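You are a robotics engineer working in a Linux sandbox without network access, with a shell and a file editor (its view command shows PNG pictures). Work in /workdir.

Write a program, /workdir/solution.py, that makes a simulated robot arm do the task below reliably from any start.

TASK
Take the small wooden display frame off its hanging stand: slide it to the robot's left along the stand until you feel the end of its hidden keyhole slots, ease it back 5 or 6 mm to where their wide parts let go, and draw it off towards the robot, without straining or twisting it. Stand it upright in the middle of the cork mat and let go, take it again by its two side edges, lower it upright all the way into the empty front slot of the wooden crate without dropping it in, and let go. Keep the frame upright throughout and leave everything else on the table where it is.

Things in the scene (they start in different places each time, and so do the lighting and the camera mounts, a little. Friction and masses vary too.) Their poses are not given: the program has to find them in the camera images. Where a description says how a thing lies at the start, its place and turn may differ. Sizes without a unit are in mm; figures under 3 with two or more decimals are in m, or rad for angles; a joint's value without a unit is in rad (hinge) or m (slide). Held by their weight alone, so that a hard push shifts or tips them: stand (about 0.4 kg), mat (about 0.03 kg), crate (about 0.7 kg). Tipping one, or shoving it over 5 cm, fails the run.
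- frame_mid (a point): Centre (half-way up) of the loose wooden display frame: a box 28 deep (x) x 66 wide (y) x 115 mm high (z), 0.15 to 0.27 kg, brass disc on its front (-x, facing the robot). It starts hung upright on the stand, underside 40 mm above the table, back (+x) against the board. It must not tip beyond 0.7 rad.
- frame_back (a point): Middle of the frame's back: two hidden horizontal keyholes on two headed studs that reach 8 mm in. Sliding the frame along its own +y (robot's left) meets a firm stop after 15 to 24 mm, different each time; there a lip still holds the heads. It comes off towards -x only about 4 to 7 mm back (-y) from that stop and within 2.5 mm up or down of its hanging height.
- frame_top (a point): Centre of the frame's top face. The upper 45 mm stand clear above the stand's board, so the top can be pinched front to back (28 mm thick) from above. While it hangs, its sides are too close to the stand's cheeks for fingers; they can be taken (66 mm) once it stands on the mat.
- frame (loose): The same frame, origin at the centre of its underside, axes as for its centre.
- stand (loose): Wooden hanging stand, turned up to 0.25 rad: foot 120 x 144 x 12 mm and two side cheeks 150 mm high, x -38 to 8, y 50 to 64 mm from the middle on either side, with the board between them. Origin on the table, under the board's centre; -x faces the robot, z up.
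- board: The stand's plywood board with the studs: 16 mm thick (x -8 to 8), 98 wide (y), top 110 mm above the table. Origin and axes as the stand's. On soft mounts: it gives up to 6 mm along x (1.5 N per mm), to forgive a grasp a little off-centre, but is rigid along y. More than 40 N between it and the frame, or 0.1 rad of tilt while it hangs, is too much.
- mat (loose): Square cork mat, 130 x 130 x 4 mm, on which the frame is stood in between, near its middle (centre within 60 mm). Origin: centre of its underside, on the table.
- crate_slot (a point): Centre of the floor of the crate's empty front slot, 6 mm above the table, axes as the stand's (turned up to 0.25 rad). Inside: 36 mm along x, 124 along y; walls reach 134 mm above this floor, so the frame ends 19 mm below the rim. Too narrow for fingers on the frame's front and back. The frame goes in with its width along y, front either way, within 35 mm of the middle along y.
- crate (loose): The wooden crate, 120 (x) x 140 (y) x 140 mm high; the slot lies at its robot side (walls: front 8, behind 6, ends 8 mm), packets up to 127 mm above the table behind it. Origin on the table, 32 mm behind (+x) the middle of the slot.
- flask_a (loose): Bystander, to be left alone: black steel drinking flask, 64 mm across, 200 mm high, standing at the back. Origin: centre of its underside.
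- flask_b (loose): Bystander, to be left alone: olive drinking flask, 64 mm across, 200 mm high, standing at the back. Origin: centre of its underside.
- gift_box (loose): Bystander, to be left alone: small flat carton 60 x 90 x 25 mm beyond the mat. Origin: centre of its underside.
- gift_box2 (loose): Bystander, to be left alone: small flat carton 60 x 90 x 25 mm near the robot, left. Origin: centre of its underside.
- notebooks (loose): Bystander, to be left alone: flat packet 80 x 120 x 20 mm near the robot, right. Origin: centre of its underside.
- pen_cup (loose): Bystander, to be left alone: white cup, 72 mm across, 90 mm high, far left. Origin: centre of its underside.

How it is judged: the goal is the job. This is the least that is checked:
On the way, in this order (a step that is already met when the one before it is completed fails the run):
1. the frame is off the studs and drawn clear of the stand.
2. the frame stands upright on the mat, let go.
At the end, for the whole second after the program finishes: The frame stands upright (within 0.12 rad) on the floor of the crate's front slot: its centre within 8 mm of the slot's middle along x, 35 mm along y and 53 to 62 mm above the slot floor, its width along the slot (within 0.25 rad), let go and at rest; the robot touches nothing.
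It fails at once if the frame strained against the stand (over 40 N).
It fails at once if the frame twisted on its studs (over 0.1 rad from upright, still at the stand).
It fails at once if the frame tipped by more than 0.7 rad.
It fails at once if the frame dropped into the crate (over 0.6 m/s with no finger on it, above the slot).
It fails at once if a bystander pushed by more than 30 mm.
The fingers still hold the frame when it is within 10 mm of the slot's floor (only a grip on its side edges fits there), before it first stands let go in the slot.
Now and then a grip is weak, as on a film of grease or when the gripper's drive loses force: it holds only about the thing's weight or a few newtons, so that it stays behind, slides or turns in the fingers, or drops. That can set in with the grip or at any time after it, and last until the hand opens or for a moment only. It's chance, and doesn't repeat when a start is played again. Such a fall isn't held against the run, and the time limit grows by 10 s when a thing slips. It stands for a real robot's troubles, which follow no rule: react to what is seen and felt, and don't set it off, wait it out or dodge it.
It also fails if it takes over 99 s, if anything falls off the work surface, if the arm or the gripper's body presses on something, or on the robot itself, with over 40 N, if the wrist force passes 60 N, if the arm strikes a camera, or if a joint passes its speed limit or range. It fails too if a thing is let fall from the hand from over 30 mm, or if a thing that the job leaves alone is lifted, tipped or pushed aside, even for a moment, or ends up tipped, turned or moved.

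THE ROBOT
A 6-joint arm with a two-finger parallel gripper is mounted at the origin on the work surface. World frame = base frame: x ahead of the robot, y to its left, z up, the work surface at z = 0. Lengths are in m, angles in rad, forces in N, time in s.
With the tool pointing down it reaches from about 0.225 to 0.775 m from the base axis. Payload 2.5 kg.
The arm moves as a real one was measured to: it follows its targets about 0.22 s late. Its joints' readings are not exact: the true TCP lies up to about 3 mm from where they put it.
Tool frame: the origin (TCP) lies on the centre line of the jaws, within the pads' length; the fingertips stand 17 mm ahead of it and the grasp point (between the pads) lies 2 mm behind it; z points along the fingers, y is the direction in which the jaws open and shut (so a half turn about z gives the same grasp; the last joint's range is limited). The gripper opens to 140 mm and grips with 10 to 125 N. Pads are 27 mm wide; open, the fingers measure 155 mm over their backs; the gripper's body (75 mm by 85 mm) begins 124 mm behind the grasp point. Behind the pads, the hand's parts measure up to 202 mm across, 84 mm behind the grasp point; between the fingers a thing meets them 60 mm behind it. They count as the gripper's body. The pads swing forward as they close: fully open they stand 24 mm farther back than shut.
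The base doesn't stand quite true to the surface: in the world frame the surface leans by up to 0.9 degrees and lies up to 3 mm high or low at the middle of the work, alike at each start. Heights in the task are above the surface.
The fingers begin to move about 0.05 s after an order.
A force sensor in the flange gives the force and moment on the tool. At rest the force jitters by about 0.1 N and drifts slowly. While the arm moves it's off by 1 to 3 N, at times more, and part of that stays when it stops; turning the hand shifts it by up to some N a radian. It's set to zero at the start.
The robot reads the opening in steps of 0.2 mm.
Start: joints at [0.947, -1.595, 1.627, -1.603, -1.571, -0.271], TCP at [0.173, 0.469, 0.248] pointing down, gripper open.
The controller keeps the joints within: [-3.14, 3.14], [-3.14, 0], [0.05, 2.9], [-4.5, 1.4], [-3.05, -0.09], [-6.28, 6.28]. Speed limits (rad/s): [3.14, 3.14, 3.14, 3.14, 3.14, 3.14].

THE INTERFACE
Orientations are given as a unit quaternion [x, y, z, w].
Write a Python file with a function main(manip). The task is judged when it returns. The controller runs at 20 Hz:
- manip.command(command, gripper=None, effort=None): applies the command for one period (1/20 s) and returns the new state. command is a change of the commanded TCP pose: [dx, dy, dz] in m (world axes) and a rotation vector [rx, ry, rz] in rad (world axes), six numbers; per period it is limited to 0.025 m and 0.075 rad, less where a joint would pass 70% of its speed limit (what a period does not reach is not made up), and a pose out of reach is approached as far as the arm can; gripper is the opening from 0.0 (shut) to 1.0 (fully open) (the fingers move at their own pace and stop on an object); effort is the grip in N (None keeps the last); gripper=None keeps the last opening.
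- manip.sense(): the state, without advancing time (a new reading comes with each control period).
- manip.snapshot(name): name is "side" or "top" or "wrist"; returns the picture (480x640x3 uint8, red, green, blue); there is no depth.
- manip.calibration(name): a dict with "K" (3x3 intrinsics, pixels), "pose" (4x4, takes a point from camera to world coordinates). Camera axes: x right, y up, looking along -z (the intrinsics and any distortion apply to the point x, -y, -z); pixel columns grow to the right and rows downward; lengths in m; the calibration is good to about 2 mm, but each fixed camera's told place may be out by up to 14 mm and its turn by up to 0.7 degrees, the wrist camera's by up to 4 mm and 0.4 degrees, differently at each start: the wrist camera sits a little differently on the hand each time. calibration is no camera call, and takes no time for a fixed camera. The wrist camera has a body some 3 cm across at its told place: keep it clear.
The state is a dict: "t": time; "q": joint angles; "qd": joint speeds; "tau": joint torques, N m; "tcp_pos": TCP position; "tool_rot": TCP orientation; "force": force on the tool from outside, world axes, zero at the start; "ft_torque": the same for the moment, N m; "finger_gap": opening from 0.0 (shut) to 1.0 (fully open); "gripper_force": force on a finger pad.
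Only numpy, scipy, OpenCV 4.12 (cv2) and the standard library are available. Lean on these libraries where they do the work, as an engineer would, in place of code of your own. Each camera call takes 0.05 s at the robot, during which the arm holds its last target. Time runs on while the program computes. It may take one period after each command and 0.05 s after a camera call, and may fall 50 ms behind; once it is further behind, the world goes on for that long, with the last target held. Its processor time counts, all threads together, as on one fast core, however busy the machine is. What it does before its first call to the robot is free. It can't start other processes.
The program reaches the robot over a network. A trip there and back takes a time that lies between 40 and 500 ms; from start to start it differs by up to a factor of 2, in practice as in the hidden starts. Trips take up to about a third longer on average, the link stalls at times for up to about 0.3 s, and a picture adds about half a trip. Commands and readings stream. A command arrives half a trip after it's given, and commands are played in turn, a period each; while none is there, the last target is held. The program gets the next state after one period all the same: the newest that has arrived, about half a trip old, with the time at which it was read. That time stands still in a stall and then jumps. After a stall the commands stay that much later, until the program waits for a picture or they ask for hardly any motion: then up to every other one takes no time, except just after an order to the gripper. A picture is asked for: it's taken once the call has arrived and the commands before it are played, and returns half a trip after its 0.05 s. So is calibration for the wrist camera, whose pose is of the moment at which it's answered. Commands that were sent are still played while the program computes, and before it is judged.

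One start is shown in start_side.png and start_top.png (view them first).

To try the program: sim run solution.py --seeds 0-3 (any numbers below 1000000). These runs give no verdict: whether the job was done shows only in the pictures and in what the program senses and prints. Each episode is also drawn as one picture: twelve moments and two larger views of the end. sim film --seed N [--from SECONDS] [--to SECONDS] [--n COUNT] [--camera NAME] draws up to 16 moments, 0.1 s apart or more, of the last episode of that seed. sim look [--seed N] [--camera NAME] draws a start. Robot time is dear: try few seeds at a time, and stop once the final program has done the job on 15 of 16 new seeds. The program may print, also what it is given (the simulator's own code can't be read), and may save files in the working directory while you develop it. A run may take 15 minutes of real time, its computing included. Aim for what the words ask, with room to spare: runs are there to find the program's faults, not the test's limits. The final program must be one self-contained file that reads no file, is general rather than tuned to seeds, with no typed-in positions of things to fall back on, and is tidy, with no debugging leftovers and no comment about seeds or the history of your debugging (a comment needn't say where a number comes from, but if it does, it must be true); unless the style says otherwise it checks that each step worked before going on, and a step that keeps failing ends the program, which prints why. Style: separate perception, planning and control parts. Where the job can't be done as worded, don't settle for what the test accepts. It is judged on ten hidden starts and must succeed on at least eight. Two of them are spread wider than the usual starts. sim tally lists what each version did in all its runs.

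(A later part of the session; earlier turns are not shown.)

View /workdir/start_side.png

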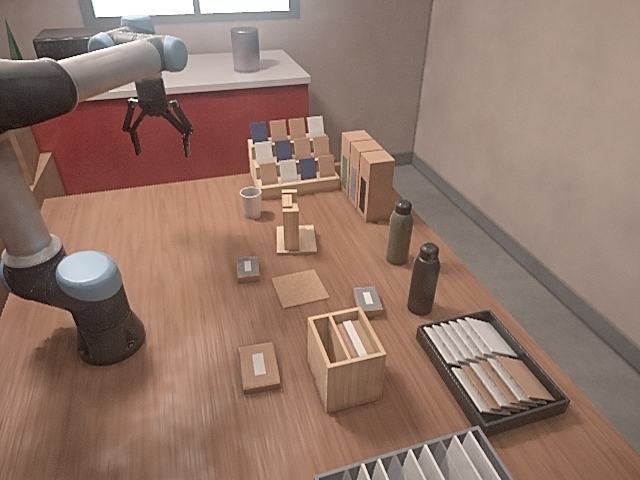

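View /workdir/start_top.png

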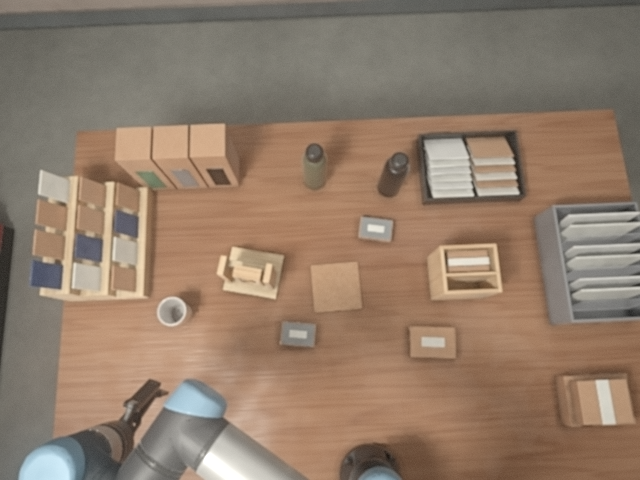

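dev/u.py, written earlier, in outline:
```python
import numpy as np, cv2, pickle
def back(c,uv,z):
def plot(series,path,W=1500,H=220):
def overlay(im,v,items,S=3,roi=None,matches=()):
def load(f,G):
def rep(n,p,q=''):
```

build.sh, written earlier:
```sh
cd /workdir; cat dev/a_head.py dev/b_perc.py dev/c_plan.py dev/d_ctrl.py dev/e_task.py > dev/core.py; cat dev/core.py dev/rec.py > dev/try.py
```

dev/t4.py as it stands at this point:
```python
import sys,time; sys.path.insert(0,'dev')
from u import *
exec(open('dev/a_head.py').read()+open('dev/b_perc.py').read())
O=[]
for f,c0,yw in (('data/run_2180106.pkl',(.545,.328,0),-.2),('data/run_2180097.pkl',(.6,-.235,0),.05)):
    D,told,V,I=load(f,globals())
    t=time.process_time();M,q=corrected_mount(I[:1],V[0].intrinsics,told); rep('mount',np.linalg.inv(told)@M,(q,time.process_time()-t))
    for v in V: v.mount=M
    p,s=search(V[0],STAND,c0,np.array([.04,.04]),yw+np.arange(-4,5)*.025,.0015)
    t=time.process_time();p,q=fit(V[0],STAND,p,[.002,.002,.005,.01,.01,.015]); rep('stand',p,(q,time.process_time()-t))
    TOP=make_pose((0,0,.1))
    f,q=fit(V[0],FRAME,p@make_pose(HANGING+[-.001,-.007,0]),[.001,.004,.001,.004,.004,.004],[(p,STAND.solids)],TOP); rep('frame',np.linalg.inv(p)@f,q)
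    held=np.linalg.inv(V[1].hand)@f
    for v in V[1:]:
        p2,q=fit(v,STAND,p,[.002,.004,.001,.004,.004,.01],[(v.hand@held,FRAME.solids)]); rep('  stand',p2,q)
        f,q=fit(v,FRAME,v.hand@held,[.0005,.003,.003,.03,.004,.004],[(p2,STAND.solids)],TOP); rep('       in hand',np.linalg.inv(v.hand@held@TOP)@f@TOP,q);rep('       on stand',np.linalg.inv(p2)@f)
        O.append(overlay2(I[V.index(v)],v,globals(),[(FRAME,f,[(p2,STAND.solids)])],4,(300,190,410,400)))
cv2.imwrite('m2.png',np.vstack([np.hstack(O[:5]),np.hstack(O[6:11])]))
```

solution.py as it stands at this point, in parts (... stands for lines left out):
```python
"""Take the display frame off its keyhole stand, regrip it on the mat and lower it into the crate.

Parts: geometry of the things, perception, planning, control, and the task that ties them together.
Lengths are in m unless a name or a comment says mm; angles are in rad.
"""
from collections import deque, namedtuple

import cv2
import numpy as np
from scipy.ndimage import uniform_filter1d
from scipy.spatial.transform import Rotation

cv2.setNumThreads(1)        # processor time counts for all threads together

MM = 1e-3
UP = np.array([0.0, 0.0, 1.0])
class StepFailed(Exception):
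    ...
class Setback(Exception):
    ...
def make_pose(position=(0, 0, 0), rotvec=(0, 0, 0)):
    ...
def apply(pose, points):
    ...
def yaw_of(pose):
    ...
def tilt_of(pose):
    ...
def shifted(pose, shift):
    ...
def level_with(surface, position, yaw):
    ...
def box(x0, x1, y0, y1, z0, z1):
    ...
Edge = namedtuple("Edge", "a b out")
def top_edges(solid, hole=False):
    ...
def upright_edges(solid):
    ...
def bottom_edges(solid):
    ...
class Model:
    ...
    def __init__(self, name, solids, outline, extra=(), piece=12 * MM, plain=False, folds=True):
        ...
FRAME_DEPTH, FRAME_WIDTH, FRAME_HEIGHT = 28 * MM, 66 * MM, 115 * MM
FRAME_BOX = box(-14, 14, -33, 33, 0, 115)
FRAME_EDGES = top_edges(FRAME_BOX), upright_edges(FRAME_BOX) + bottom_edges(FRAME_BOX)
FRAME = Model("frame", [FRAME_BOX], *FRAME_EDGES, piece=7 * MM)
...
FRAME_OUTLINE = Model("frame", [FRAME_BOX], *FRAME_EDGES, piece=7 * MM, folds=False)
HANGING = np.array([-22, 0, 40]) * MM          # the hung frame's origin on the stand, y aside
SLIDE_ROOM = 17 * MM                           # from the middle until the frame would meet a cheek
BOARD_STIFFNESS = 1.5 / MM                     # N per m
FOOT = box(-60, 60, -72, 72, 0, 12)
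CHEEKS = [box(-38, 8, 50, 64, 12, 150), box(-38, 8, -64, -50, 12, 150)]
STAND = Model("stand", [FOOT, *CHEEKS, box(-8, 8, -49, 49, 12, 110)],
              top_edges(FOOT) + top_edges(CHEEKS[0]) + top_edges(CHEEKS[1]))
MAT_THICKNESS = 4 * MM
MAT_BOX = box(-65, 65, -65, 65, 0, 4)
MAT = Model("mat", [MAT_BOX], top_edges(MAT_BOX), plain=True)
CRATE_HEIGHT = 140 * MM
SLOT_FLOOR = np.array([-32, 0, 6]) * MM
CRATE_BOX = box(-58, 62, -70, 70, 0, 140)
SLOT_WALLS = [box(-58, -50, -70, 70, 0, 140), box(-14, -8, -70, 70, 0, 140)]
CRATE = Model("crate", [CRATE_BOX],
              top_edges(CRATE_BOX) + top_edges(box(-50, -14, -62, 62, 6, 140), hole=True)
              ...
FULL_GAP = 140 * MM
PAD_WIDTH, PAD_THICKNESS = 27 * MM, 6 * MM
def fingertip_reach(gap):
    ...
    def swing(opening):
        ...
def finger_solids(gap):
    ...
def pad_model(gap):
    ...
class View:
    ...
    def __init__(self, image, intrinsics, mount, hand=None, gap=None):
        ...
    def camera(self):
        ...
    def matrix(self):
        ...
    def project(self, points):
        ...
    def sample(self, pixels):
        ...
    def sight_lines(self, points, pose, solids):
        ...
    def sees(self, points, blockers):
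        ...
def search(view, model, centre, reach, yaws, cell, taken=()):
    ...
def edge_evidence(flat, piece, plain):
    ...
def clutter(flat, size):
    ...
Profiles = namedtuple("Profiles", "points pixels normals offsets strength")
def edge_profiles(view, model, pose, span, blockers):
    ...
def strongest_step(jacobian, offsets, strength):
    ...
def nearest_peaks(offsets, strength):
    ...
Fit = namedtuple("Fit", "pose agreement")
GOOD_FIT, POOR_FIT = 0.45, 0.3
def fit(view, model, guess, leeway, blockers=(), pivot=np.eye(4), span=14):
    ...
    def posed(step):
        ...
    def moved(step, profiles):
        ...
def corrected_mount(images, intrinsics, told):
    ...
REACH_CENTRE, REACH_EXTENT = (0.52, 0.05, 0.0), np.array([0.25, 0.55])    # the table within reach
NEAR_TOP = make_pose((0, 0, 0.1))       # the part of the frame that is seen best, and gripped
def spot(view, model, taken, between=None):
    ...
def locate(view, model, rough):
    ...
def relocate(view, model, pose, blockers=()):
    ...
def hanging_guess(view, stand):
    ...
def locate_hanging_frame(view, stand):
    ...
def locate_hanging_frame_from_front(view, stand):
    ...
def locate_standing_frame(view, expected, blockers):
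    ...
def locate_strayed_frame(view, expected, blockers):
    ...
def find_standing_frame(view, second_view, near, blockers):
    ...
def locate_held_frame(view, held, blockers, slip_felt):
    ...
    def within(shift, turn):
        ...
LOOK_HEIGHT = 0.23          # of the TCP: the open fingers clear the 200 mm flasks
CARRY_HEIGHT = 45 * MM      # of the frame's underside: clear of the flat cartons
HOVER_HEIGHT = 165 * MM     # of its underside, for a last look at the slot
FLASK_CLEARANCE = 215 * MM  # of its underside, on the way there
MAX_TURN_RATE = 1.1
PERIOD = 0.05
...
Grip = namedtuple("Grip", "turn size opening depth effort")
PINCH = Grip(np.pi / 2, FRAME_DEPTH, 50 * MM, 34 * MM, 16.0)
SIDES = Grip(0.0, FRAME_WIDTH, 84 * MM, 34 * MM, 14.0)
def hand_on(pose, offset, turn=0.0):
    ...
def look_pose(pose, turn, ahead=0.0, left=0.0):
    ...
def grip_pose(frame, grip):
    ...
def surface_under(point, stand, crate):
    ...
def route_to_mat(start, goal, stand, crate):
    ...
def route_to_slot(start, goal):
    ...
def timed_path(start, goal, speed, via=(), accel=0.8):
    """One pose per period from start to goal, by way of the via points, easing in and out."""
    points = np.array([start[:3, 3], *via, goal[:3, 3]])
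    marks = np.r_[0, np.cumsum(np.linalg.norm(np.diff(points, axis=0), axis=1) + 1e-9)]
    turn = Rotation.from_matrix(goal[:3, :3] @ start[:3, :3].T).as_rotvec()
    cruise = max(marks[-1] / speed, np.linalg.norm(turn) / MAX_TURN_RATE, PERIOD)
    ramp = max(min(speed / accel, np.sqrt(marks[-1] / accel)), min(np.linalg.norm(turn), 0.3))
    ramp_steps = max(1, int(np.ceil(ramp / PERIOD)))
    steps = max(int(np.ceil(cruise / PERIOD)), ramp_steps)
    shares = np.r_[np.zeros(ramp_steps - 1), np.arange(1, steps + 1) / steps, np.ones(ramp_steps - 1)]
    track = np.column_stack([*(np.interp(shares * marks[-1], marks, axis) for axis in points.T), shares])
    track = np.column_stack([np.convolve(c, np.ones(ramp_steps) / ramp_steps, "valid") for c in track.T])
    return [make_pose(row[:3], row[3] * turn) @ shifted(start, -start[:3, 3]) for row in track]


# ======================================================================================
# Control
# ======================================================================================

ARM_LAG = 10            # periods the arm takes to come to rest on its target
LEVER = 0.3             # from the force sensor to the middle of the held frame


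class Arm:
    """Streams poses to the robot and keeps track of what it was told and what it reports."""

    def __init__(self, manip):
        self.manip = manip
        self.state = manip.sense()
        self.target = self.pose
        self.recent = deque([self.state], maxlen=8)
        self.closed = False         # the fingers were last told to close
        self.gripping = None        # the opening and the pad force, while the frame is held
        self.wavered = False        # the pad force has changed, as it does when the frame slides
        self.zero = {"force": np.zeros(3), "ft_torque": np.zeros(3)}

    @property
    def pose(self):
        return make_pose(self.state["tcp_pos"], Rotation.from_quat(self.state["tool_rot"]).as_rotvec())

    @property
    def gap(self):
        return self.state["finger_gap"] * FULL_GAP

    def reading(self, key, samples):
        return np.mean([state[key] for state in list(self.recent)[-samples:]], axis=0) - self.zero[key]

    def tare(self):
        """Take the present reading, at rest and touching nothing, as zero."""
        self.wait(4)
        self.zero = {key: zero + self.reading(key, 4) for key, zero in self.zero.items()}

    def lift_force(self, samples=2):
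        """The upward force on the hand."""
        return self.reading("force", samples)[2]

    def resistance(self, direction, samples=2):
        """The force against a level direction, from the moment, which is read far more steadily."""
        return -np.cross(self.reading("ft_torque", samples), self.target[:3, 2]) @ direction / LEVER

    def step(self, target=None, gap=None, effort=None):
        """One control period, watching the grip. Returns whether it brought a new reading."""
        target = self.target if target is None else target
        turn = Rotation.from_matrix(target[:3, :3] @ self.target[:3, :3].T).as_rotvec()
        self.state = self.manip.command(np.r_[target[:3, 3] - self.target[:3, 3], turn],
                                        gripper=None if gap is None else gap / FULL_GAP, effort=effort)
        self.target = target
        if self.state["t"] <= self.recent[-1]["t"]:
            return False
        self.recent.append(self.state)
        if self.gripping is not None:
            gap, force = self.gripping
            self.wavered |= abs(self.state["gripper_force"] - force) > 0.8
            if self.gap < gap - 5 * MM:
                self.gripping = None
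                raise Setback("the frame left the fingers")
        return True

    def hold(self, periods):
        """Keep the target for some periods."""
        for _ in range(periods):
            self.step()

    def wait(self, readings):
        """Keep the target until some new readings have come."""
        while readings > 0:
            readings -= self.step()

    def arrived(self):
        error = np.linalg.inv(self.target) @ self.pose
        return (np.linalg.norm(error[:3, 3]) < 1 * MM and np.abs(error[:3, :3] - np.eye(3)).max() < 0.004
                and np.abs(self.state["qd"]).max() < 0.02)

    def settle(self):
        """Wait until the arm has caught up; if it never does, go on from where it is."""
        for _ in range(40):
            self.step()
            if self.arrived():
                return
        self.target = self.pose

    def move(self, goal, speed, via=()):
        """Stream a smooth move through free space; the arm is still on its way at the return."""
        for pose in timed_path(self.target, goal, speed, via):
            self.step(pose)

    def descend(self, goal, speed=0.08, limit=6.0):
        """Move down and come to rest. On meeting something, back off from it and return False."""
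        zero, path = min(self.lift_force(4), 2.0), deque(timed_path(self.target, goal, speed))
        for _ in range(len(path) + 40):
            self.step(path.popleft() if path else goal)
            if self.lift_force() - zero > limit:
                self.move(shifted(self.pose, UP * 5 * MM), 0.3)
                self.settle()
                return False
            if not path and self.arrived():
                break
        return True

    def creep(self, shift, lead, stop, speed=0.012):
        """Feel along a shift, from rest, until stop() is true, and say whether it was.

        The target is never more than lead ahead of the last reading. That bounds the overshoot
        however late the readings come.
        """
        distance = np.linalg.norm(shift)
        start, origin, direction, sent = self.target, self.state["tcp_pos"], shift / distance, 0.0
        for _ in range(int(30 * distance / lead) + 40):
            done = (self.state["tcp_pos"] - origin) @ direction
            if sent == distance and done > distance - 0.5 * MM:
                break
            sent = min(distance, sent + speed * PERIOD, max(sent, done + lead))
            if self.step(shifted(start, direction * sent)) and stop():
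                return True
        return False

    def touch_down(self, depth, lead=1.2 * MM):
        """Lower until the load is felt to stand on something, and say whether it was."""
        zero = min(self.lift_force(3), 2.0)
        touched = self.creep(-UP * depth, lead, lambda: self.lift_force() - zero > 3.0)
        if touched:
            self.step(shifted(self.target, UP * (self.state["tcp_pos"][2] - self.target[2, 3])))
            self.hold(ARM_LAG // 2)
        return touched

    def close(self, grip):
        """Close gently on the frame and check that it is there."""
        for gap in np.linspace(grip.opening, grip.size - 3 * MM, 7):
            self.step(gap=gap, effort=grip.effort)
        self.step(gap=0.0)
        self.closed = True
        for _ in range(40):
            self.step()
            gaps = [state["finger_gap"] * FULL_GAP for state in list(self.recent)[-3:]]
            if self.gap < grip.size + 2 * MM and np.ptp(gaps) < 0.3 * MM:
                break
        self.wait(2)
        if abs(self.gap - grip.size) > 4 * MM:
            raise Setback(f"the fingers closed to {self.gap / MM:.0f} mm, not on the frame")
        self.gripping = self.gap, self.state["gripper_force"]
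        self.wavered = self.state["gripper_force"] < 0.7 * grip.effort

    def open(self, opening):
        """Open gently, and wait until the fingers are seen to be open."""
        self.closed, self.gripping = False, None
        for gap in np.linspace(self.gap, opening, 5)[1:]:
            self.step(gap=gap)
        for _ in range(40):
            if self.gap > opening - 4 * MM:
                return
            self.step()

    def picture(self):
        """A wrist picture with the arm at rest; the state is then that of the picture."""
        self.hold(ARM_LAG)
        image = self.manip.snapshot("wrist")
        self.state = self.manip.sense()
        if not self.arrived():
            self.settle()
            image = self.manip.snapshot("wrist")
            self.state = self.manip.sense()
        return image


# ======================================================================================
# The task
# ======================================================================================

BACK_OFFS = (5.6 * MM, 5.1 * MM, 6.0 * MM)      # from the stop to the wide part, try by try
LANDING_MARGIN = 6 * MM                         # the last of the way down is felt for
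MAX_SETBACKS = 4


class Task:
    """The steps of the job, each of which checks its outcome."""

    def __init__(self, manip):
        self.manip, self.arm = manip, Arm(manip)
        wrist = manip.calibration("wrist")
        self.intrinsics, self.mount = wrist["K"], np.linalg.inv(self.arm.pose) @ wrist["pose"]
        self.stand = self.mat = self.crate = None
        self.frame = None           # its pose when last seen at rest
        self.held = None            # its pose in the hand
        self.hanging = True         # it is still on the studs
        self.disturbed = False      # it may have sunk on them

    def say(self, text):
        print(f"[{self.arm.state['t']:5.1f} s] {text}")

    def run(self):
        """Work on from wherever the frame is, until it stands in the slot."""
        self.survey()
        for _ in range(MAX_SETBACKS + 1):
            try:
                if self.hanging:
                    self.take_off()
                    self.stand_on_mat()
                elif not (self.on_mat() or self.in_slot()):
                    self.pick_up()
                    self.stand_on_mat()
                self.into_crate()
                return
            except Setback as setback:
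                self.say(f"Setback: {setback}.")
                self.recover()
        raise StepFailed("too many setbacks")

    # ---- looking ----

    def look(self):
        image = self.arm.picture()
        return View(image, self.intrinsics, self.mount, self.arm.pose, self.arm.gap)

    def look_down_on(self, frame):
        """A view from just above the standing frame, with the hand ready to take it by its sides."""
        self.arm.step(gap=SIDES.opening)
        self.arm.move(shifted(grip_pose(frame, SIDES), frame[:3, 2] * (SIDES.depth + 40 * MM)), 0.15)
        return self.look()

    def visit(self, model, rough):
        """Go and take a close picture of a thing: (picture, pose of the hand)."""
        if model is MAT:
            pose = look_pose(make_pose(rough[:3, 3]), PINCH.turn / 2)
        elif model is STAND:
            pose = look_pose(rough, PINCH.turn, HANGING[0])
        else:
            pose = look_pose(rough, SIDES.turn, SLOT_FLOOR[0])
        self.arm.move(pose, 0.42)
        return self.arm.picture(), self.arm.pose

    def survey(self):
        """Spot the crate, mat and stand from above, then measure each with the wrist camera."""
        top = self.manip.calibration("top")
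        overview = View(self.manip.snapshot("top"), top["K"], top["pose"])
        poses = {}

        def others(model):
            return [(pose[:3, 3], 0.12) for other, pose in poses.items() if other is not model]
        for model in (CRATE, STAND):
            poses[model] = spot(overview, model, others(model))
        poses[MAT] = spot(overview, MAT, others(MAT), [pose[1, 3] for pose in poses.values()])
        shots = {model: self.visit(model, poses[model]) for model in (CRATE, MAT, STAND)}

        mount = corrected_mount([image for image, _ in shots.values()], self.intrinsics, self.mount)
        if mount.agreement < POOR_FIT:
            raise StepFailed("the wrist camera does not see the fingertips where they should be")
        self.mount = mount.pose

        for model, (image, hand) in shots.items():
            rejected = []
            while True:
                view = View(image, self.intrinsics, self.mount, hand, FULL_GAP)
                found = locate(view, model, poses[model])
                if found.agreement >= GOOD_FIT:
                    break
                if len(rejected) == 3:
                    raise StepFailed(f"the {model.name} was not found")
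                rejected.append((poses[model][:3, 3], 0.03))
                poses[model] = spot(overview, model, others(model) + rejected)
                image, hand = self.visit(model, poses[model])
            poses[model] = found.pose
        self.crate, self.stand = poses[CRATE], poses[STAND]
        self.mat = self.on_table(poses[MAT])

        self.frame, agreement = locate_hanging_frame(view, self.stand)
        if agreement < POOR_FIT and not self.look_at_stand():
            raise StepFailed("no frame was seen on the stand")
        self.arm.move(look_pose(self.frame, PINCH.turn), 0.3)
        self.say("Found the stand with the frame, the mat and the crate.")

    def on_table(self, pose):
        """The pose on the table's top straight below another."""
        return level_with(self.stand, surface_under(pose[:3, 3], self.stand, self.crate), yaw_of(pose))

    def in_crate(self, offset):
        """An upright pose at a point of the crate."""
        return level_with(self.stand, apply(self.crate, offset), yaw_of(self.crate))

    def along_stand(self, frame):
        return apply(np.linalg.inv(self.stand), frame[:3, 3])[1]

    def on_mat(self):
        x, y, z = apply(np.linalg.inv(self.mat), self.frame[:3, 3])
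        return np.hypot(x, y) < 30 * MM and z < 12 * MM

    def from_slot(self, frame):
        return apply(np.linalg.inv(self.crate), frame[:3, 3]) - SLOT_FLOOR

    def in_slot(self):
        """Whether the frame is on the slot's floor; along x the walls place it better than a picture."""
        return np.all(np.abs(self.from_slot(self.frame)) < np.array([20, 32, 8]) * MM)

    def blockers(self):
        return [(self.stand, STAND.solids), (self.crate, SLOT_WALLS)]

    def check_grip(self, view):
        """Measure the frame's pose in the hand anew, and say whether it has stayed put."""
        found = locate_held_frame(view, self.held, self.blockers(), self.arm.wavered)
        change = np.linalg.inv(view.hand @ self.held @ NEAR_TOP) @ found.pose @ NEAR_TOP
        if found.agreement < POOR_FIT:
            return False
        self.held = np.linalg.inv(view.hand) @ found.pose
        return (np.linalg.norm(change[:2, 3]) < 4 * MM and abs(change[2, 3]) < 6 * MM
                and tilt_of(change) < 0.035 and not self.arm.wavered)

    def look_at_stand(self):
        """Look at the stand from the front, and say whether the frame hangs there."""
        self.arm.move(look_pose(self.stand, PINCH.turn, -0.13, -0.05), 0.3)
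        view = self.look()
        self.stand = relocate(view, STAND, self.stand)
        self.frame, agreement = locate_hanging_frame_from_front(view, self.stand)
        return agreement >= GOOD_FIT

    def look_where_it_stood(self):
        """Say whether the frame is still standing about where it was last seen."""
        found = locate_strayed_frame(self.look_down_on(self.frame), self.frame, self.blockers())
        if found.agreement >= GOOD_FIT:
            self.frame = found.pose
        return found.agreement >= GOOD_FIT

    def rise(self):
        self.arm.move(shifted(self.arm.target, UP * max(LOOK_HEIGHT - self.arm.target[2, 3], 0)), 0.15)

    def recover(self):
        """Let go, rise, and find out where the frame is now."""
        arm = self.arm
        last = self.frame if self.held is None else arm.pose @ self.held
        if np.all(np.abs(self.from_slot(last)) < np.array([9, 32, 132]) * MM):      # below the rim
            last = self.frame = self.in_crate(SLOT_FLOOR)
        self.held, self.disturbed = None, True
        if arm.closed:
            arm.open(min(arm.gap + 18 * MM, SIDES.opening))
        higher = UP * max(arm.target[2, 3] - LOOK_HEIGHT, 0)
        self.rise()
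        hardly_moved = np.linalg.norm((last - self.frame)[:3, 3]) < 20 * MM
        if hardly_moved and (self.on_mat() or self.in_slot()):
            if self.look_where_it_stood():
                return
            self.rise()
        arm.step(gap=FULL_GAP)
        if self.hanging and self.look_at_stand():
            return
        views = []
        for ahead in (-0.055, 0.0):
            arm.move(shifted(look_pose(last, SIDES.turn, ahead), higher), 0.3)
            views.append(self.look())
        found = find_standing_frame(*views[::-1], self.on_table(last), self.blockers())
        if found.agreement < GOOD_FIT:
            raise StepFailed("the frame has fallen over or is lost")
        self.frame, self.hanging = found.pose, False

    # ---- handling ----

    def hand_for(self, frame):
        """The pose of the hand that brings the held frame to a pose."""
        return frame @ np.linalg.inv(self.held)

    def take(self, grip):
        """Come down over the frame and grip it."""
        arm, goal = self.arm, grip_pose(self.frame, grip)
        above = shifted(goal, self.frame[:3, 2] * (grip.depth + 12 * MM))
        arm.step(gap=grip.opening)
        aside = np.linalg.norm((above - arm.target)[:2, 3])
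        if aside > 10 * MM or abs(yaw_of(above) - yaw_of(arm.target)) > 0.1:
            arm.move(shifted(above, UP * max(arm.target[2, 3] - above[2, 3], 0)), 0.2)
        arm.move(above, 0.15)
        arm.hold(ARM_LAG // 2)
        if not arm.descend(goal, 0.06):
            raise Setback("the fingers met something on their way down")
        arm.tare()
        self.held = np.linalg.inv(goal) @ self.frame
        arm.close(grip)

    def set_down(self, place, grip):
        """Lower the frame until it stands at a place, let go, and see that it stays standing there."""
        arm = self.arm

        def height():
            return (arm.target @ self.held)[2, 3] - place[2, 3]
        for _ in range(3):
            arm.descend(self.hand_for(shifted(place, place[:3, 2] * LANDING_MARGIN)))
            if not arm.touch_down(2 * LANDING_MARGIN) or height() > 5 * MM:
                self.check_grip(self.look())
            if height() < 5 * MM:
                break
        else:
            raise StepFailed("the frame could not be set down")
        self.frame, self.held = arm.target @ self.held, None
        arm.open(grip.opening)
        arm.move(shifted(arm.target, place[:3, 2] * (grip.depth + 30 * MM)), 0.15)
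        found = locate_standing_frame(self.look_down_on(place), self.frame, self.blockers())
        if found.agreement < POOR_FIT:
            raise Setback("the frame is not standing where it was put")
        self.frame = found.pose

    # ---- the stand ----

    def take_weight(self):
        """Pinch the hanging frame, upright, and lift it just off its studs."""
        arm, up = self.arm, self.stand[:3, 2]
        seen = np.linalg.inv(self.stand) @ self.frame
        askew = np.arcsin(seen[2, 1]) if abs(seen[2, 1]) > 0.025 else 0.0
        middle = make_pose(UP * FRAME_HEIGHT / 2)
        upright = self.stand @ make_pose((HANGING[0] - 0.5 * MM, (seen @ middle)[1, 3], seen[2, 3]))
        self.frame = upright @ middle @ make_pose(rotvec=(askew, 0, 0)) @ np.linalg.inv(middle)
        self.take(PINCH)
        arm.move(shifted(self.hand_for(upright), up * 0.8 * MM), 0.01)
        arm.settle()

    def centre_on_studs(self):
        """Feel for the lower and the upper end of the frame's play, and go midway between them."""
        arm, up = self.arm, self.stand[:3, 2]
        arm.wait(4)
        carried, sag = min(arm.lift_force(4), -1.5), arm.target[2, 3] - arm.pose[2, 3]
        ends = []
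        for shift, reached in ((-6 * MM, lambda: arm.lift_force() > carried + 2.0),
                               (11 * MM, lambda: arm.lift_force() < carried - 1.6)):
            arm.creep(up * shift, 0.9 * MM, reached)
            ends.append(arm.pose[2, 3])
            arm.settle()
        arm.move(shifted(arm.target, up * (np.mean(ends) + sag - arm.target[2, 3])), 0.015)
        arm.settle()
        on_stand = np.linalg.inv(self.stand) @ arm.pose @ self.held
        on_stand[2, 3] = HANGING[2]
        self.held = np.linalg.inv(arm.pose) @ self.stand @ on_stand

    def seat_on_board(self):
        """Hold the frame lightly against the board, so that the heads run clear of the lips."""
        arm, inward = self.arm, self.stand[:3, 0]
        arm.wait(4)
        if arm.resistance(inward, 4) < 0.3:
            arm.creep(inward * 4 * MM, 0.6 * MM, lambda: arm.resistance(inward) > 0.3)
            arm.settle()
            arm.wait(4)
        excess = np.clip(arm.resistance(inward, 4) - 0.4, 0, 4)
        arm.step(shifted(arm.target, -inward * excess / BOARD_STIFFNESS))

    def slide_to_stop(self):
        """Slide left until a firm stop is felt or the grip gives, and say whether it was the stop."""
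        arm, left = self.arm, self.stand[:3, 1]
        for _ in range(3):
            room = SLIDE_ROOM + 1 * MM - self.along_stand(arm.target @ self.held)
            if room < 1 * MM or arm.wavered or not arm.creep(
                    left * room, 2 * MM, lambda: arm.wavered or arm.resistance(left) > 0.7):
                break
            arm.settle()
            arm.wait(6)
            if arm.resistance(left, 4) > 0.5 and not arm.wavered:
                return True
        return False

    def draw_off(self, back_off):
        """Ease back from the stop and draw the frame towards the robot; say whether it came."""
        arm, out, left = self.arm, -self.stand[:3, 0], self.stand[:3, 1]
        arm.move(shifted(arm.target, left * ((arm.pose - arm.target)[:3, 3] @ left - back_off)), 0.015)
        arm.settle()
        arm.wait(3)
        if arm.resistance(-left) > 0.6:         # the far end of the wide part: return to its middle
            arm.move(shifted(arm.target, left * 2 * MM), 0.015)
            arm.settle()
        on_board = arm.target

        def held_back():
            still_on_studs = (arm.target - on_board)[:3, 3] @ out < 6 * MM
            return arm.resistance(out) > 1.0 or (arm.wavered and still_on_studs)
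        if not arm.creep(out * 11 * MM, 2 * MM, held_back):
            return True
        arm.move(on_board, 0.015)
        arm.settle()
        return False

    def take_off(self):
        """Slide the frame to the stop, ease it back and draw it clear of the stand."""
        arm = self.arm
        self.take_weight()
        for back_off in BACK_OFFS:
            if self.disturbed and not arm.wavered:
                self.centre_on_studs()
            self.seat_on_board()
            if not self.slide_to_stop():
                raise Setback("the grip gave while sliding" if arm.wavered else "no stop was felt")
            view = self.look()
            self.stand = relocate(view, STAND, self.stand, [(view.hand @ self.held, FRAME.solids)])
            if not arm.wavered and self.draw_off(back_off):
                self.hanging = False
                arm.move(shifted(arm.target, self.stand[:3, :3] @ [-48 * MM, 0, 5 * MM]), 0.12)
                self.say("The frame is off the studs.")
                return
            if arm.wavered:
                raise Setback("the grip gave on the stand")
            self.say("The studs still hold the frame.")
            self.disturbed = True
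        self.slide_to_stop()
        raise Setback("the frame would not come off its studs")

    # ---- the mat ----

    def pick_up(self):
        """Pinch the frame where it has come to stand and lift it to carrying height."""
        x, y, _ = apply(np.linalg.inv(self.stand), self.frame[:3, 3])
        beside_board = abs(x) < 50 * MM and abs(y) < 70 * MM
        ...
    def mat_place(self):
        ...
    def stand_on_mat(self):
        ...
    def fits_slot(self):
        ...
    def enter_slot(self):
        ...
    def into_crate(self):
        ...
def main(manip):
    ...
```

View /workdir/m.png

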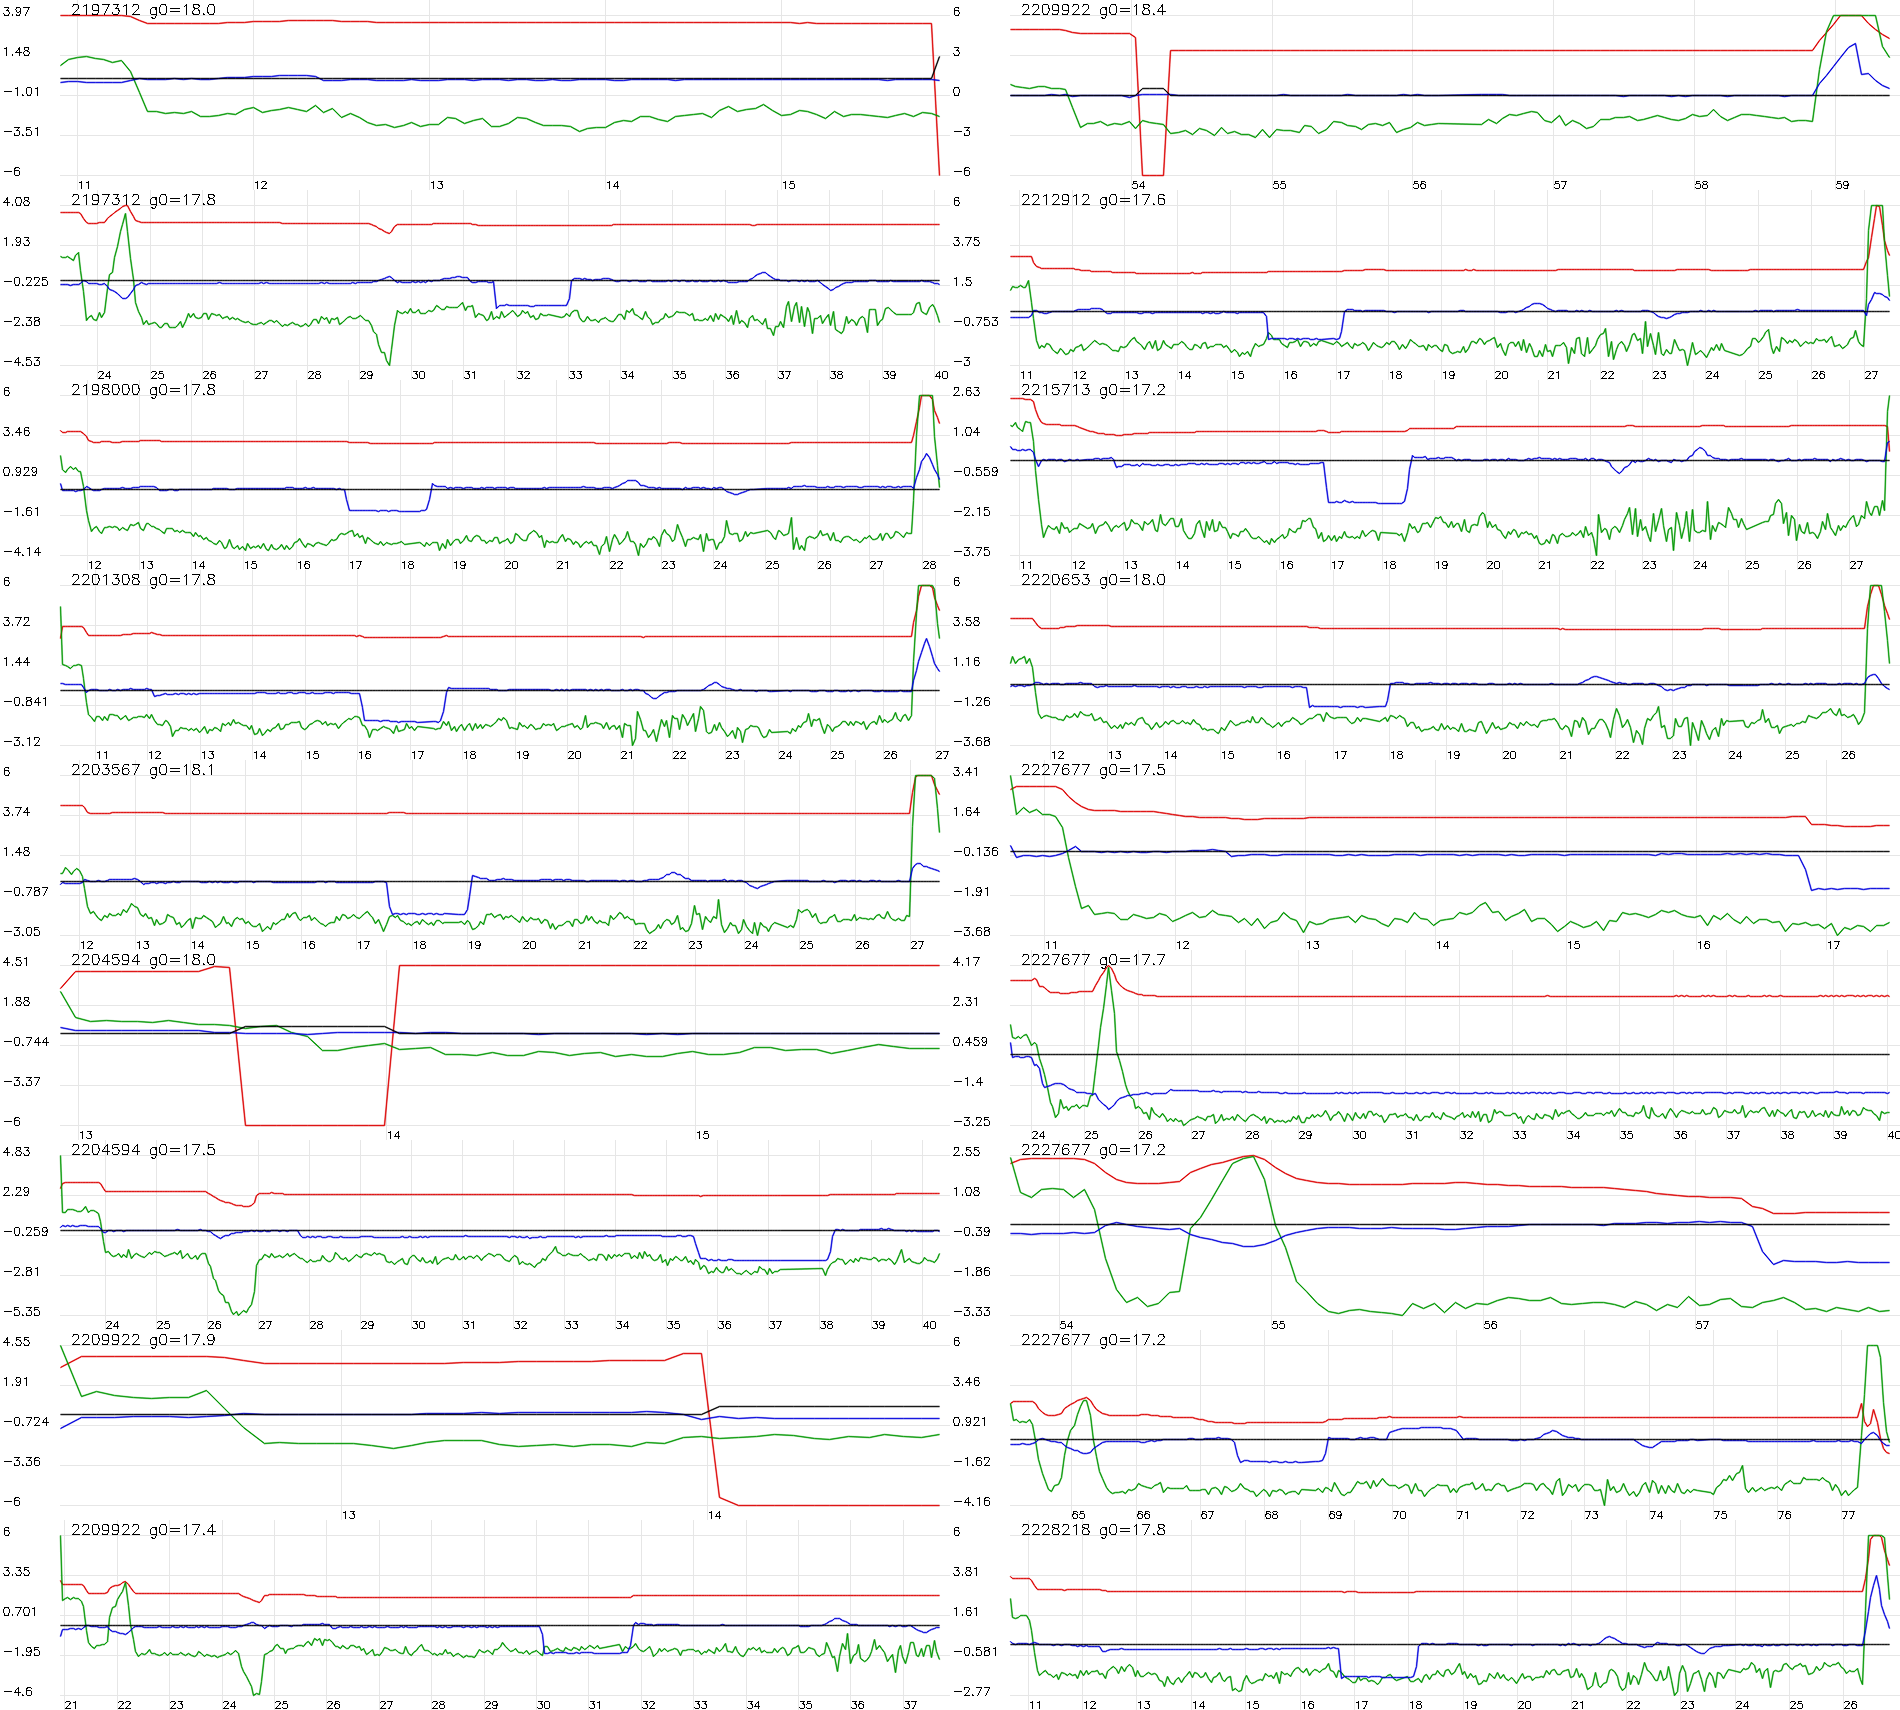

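```bash
cd /workdir && cat > dev/t19.py <<'E'
import sys,glob; sys.path.insert(0,'dev')
from u import *
S=[]
for f in sorted(glob.glob('data/run_*.pkl')):
    D=pickle.load(open(f,'rb')); L=[s for _,_,s in D['log']]; C=[g for _,g,_ in D['log']]
    starts=[i for i,g in enumerate(C) if g==0.0]
    for a in starts:
        b=next((i for i in range(a+1,len(C)) if C[i] is not None and C[i]>0),len(C))
        a=next((i for i in range(a,b) if L[i]['gripper_force']>3),None)
        if a is None or b-a<20: continue
        M=L[a+2:b]; z0=np.mean([s['force'][2] for s in L[a-14:a-8]])
        t=np.array([s['t'] for s in M]); g=np.array([s['gripper_force'] for s in M]); fz=np.array([s['force'][2]-z0 for s in M])
        free=np.cumsum((fz>4)&(t>t[0]+1))==0
        free=np.roll(free,-2)&free
        dev=np.abs(g-g[2])[free].max() if free.any() else 0
        if dev>.6:
            print(f[9:16],'%.1f'%t[0],'gap %.0f'%(M[2]['finger_gap']*140),'g0 %.1f min %.1f max %.1f'%(g[2],g[free].min(),g[free].max()))
            S.append((f[9:16]+' gap %.0f g0=%.1f'%(M[2]['finger_gap']*140,g[2]),t,np.c_[np.clip(g-g[2],-3,3)*2,np.clip(fz,-6,6),np.clip([(s['ft_torque'][0]-M[0]['ft_torque'][0])/.3 for s in M],-6,6)]))
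n=(len(S)+1)//2
plot(S[:n],'/tmp/a.png',W=950,H=170);plot(S[n:],'/tmp/b.png',W=950,H=170)
a,b=cv2.imread('/tmp/a.png'),cv2.imread('/tmp/b.png'); b=np.vstack([b,np.full((len(a)-len(b),950,3),255,np.uint8)])
cv2.imwrite('m.png',np.hstack([a,b]))
E
python3 dev/t19.py
```

View /workdir/m.png

```text
2189462 31.1 gap 65 g0 20.9 min 12.5 max 20.9
2189718 32.0 gap 65 g0 20.9 min 19.6 max 22.0
2194030 32.4 gap 66 g0 14.2 min 13.9 max 16.9
2203567 50.4 gap 65 g0 14.5 min 14.0 max 17.0
2204594 13.0 gap 27 g0 18.0 min 9.9 max 18.3
2204594 23.2 gap 27 g0 17.5 min 16.8 max 17.5
2209922 12.3 gap 27 g0 17.9 min 10.7 max 18.0
2209922 53.2 gap 27 g0 18.4 min 10.7 max 18.4
2212912 42.0 gap 66 g0 11.3 min 11.3 max 14.6
2215713 10.9 gap 27 g0 17.2 min 16.5 max 17.2
2218699 10.8 gap 27 g0 17.2 min 16.5 max 17.3
2227677 10.8 gap 27 g0 17.5 min 16.6 max 17.5
2227677 53.9 gap 27 g0 17.2 min 16.2 max 17.3
2227677 64.1 gap 27 g0 17.2 min 16.5 max 17.3
2228218 32.8 gap 66 g0 14.6 min 14.5 max 17.2
```

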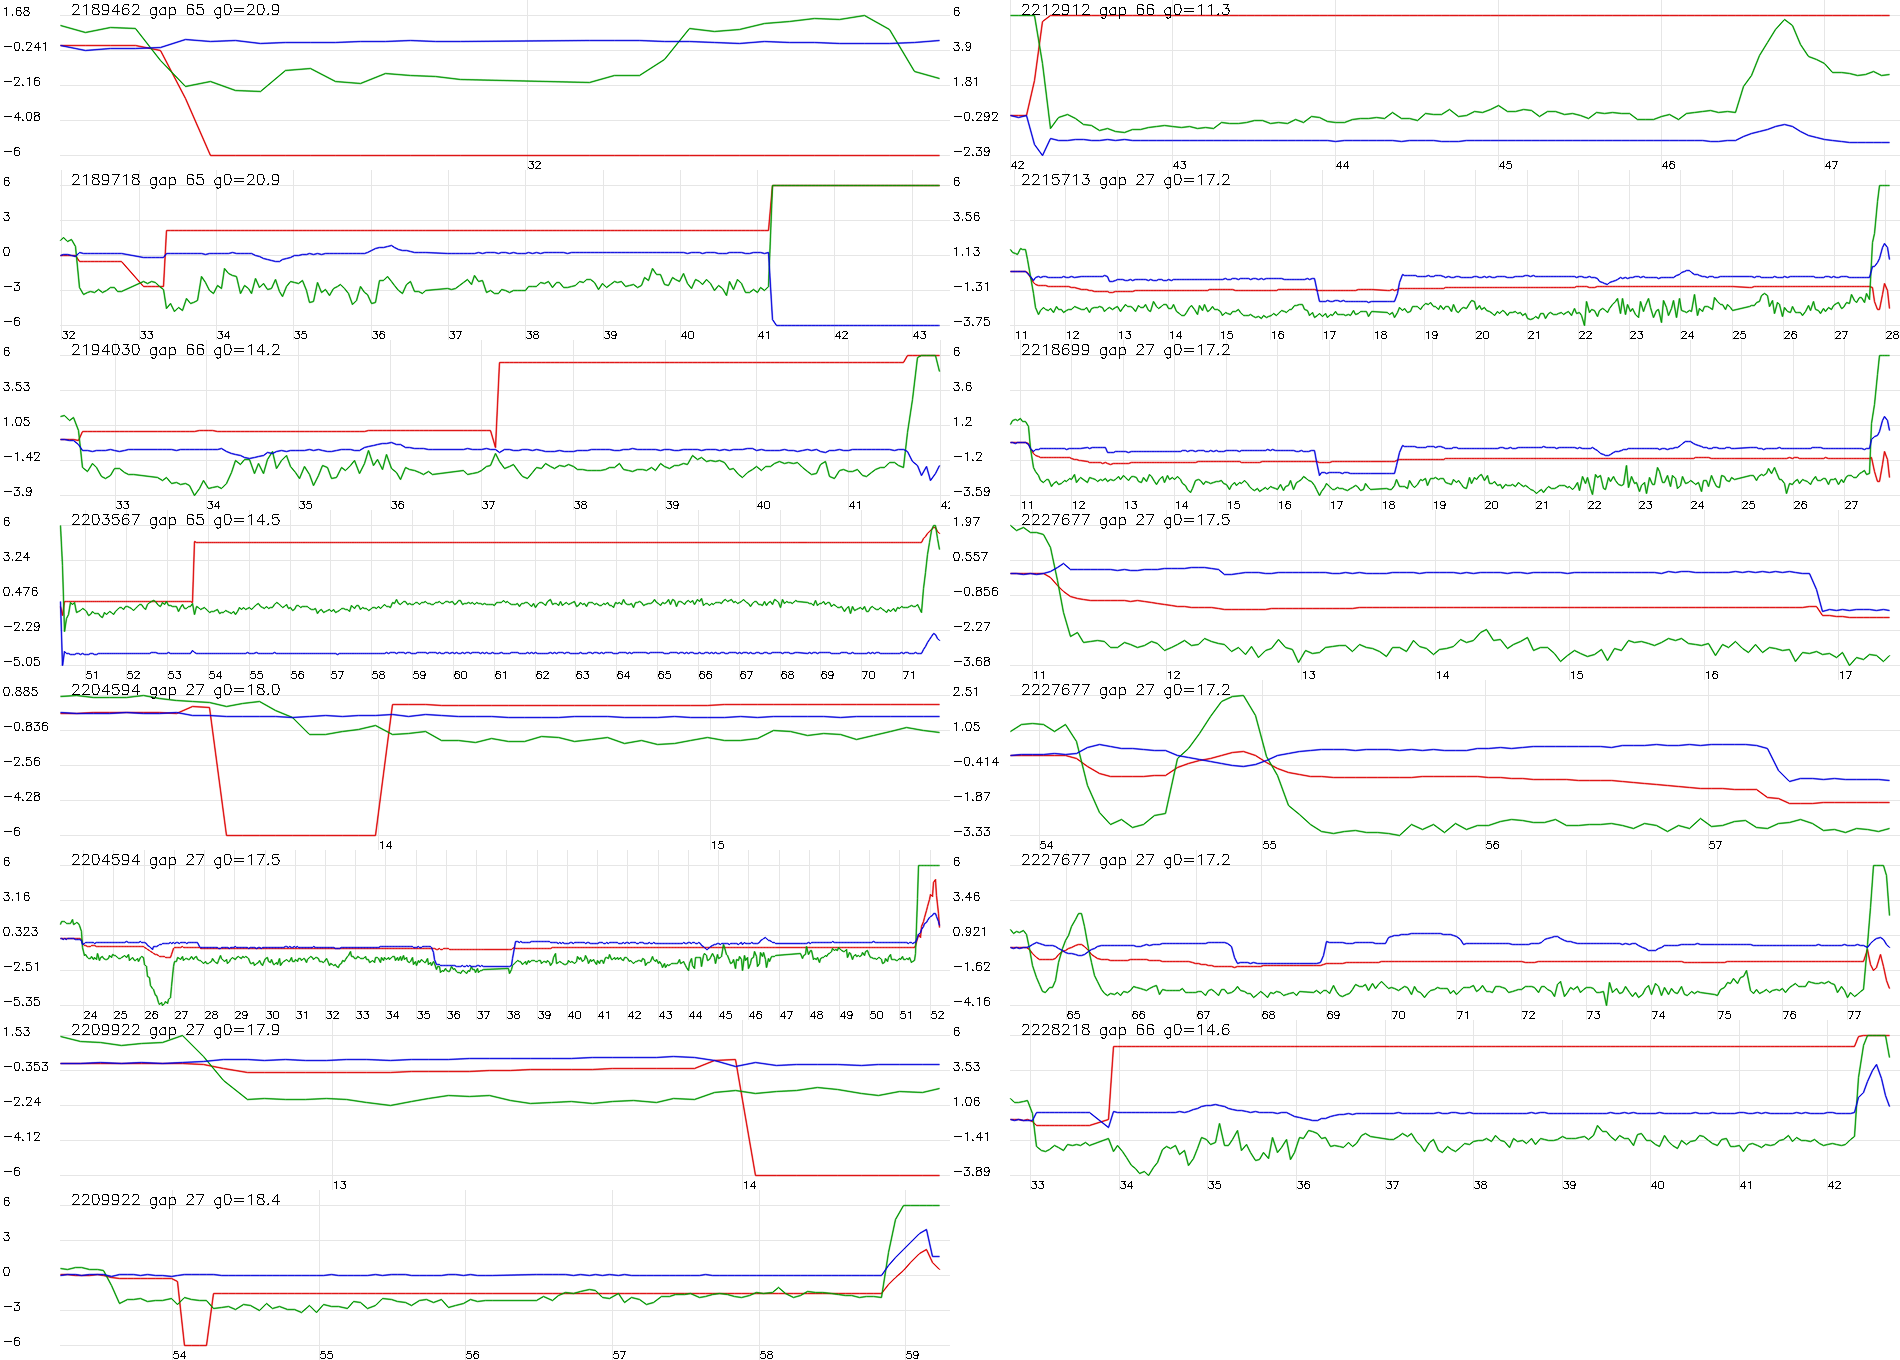

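```bash
cd /workdir && python3 - <<'E'
def sub(s,a,b):
    assert s.count(a)==1,(s.count(a),a)
    return s.replace(a,b)
p='dev/d_ctrl.py'; s=open(p).read()
s=sub(s,"# the opening and the pad force, while the frame is held","# while the frame is held: opening, pad force and its tolerance")
s=sub(s,'''            gap, force = self.gripping
            self.wavered |= abs(self.state["gripper_force"] - force) > 0.8
''','''            gap, force, tolerance = self.gripping
            self.wavered |= abs(self.state["gripper_force"] - force) > tolerance
''')
s=sub(s,'''    def hold(self, periods):''','''    def watch_grip(self, tolerance=0.8):
        """From now on, take a change of the pad force beyond the tolerance as the grip giving."""
        self.gripping = self.gap, self.state["gripper_force"], tolerance

    def hold(self, periods):''')
s=sub(s,'''        self.gripping = self.gap, self.state["gripper_force"]
''','''        self.watch_grip()
''')
s=sub(s,'''        start, origin, direction, sent = self.target, self.state["tcp_pos"], shift / distance, 0.0
        for _ in range(int(30 * distance / lead) + 40):
            done = (self.state["tcp_pos"] - origin) @ direction
''','''        start, direction, sent = self.target, shift / distance, 0.0
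        origin = min(self.state["tcp_pos"] @ direction, start[:3, 3] @ direction)
        for _ in range(int(30 * distance / lead) + 40):
            done = self.state["tcp_pos"] @ direction - origin
''')
open(p,'w').write(s)

p='dev/e_task.py'; s=open(p).read()
s=sub(s,'''        self.disturbed = False      # it may have sunk on them
''','''        self.home = None            # where along the stand it hung at the start
        self.back_offs = cycle(BACK_OFFS)
''')
s=sub(s,'''        self.arm.move(look_pose(self.frame, PINCH.turn), 0.3)
''','''        self.home = self.along_stand(self.frame)
        self.arm.move(look_pose(self.frame, PINCH.turn), 0.3)
''')
s=sub(s,'''        self.held, self.disturbed = None, True
        if arm.closed:
''','''        self.held = None
        if arm.closed:
            self.hanging &= arm.gap > FRAME_DEPTH - 5 * MM
''')
s=sub(s,'''        self.take(PINCH)
        arm.move(shifted(self.hand_for(upright)''','''        self.take(PINCH)
        arm.watch_grip(2.0)         # taking up the load itself changes the pad force
        arm.move(shifted(self.hand_for(upright)''')
s=sub(s,'''        arm.wait(4)
        carried, sag''','''        arm.wait(ARM_LAG + 4)
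        carried, sag''')
old=s[s.index("    def draw_off(self, back_off):"):s.index("    # ---- the mat ----")]
new='''    def ease_back(self):
        """Go back from the stop to the wide parts of the keyholes."""
        arm, left = self.arm, self.stand[:3, 1]
        way = (arm.pose - arm.target)[:3, 3] @ left - next(self.back_offs)
        arm.move(shifted(arm.target, left * way), 0.015)
        arm.settle()
        arm.wait(3)
        dbg('backed', arm.resistance(-left))
        if arm.resistance(-left) > 0.6:         # the far end of the wide part: return to its middle
            arm.move(shifted(arm.target, left * 2 * MM), 0.015)
            arm.settle()

    def draw_off(self):
        """Draw the frame towards the robot and say whether it came; if not, it is back on the board."""
        arm, out, on_board = self.arm, -self.stand[:3, 0], self.arm.target

        def held_back():
            still_on_studs = (arm.target - on_board)[:3, 3] @ out < 6 * MM
            return arm.resistance(out) > 1.0 or (arm.wavered and still_on_studs)
        if not arm.creep(out * 11 * MM, 2 * MM, held_back):
            return True
        arm.move(on_board, 0.015)
        arm.settle()
        return False

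    def hang_back(self):
        """Slide the frame back to where it hung: let go near the stop, it would twist or fall off."""
        arm, right = self.arm, -self.stand[:3, 1]
        way = self.along_stand(arm.target @ self.held) - self.home - 2 * MM
        if way > 1 * MM:
            arm.wait(ARM_LAG // 2)
            blocked = arm.creep(right * way, 2.5 * MM, lambda: arm.resistance(right) > 1.0, speed=0.015)
            arm.settle()
            dbg('hung back', blocked, self.along_stand(arm.target @ self.held) / MM, self.home / MM)

    def take_off(self):
        """Slide the frame to the stop, ease it back and draw it clear of the stand."""
        arm = self.arm
        self.take_weight()
        if self.along_stand(self.frame) > self.home + 5 * MM and not arm.wavered:
            self.centre_on_studs()      # it may have sunk into the wide parts
        self.seat_on_board()
        arm.watch_grip()
        trouble = "no stop was felt"
        if self.slide_to_stop():
            view = self.look()
            self.stand = relocate(view, STAND, self.stand, [(view.hand @ self.held, FRAME.solids)])
            dbg('on stand', np.linalg.inv(self.stand) @ view.hand @ self.held)
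            self.ease_back()
            if not arm.wavered and self.draw_off():
                self.hanging = False
                arm.move(shifted(arm.target, self.stand[:3, :3] @ [-48 * MM, 0, 5 * MM]), 0.12)
                self.say("The frame is off the studs.")
                return
            trouble = "the studs still hold the frame"
        self.hang_back()
        raise Setback("the grip gave on the stand" if arm.wavered else trouble)

'''
s=s.replace(old,new)
open(p,'w').write(s)
p='dev/a_head.py'; s=open(p).read()
s=sub(s,"from collections import deque, namedtuple\n","from collections import deque, namedtuple\nfrom itertools import cycle\n")
open(p,'w').write(s)
E
sh dev/build.sh; cat dev/build.sh; grep -n "disturbed\|blocked" solution.py; awk 'length>108' solution.py
```

```text
cd /workdir; cat dev/a_head.py dev/b_perc.py dev/c_plan.py dev/d_ctrl.py dev/e_task.py > dev/core.py; cat dev/core.py dev/rec.py > dev/try.py
python3 - <<'P'
s=open('/workdir/dev/core.py').read().replace("def dbg(*a):\n    pass\n\n\n","")
open('/workdir/solution.py','w').write(''.join(l for l in s.splitlines(True) if not l.strip().startswith('dbg(')))
P
1083:            blocked = arm.creep(right * way, 2.5 * MM, lambda: arm.resistance(right) > 1.0, speed=0.015)
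```

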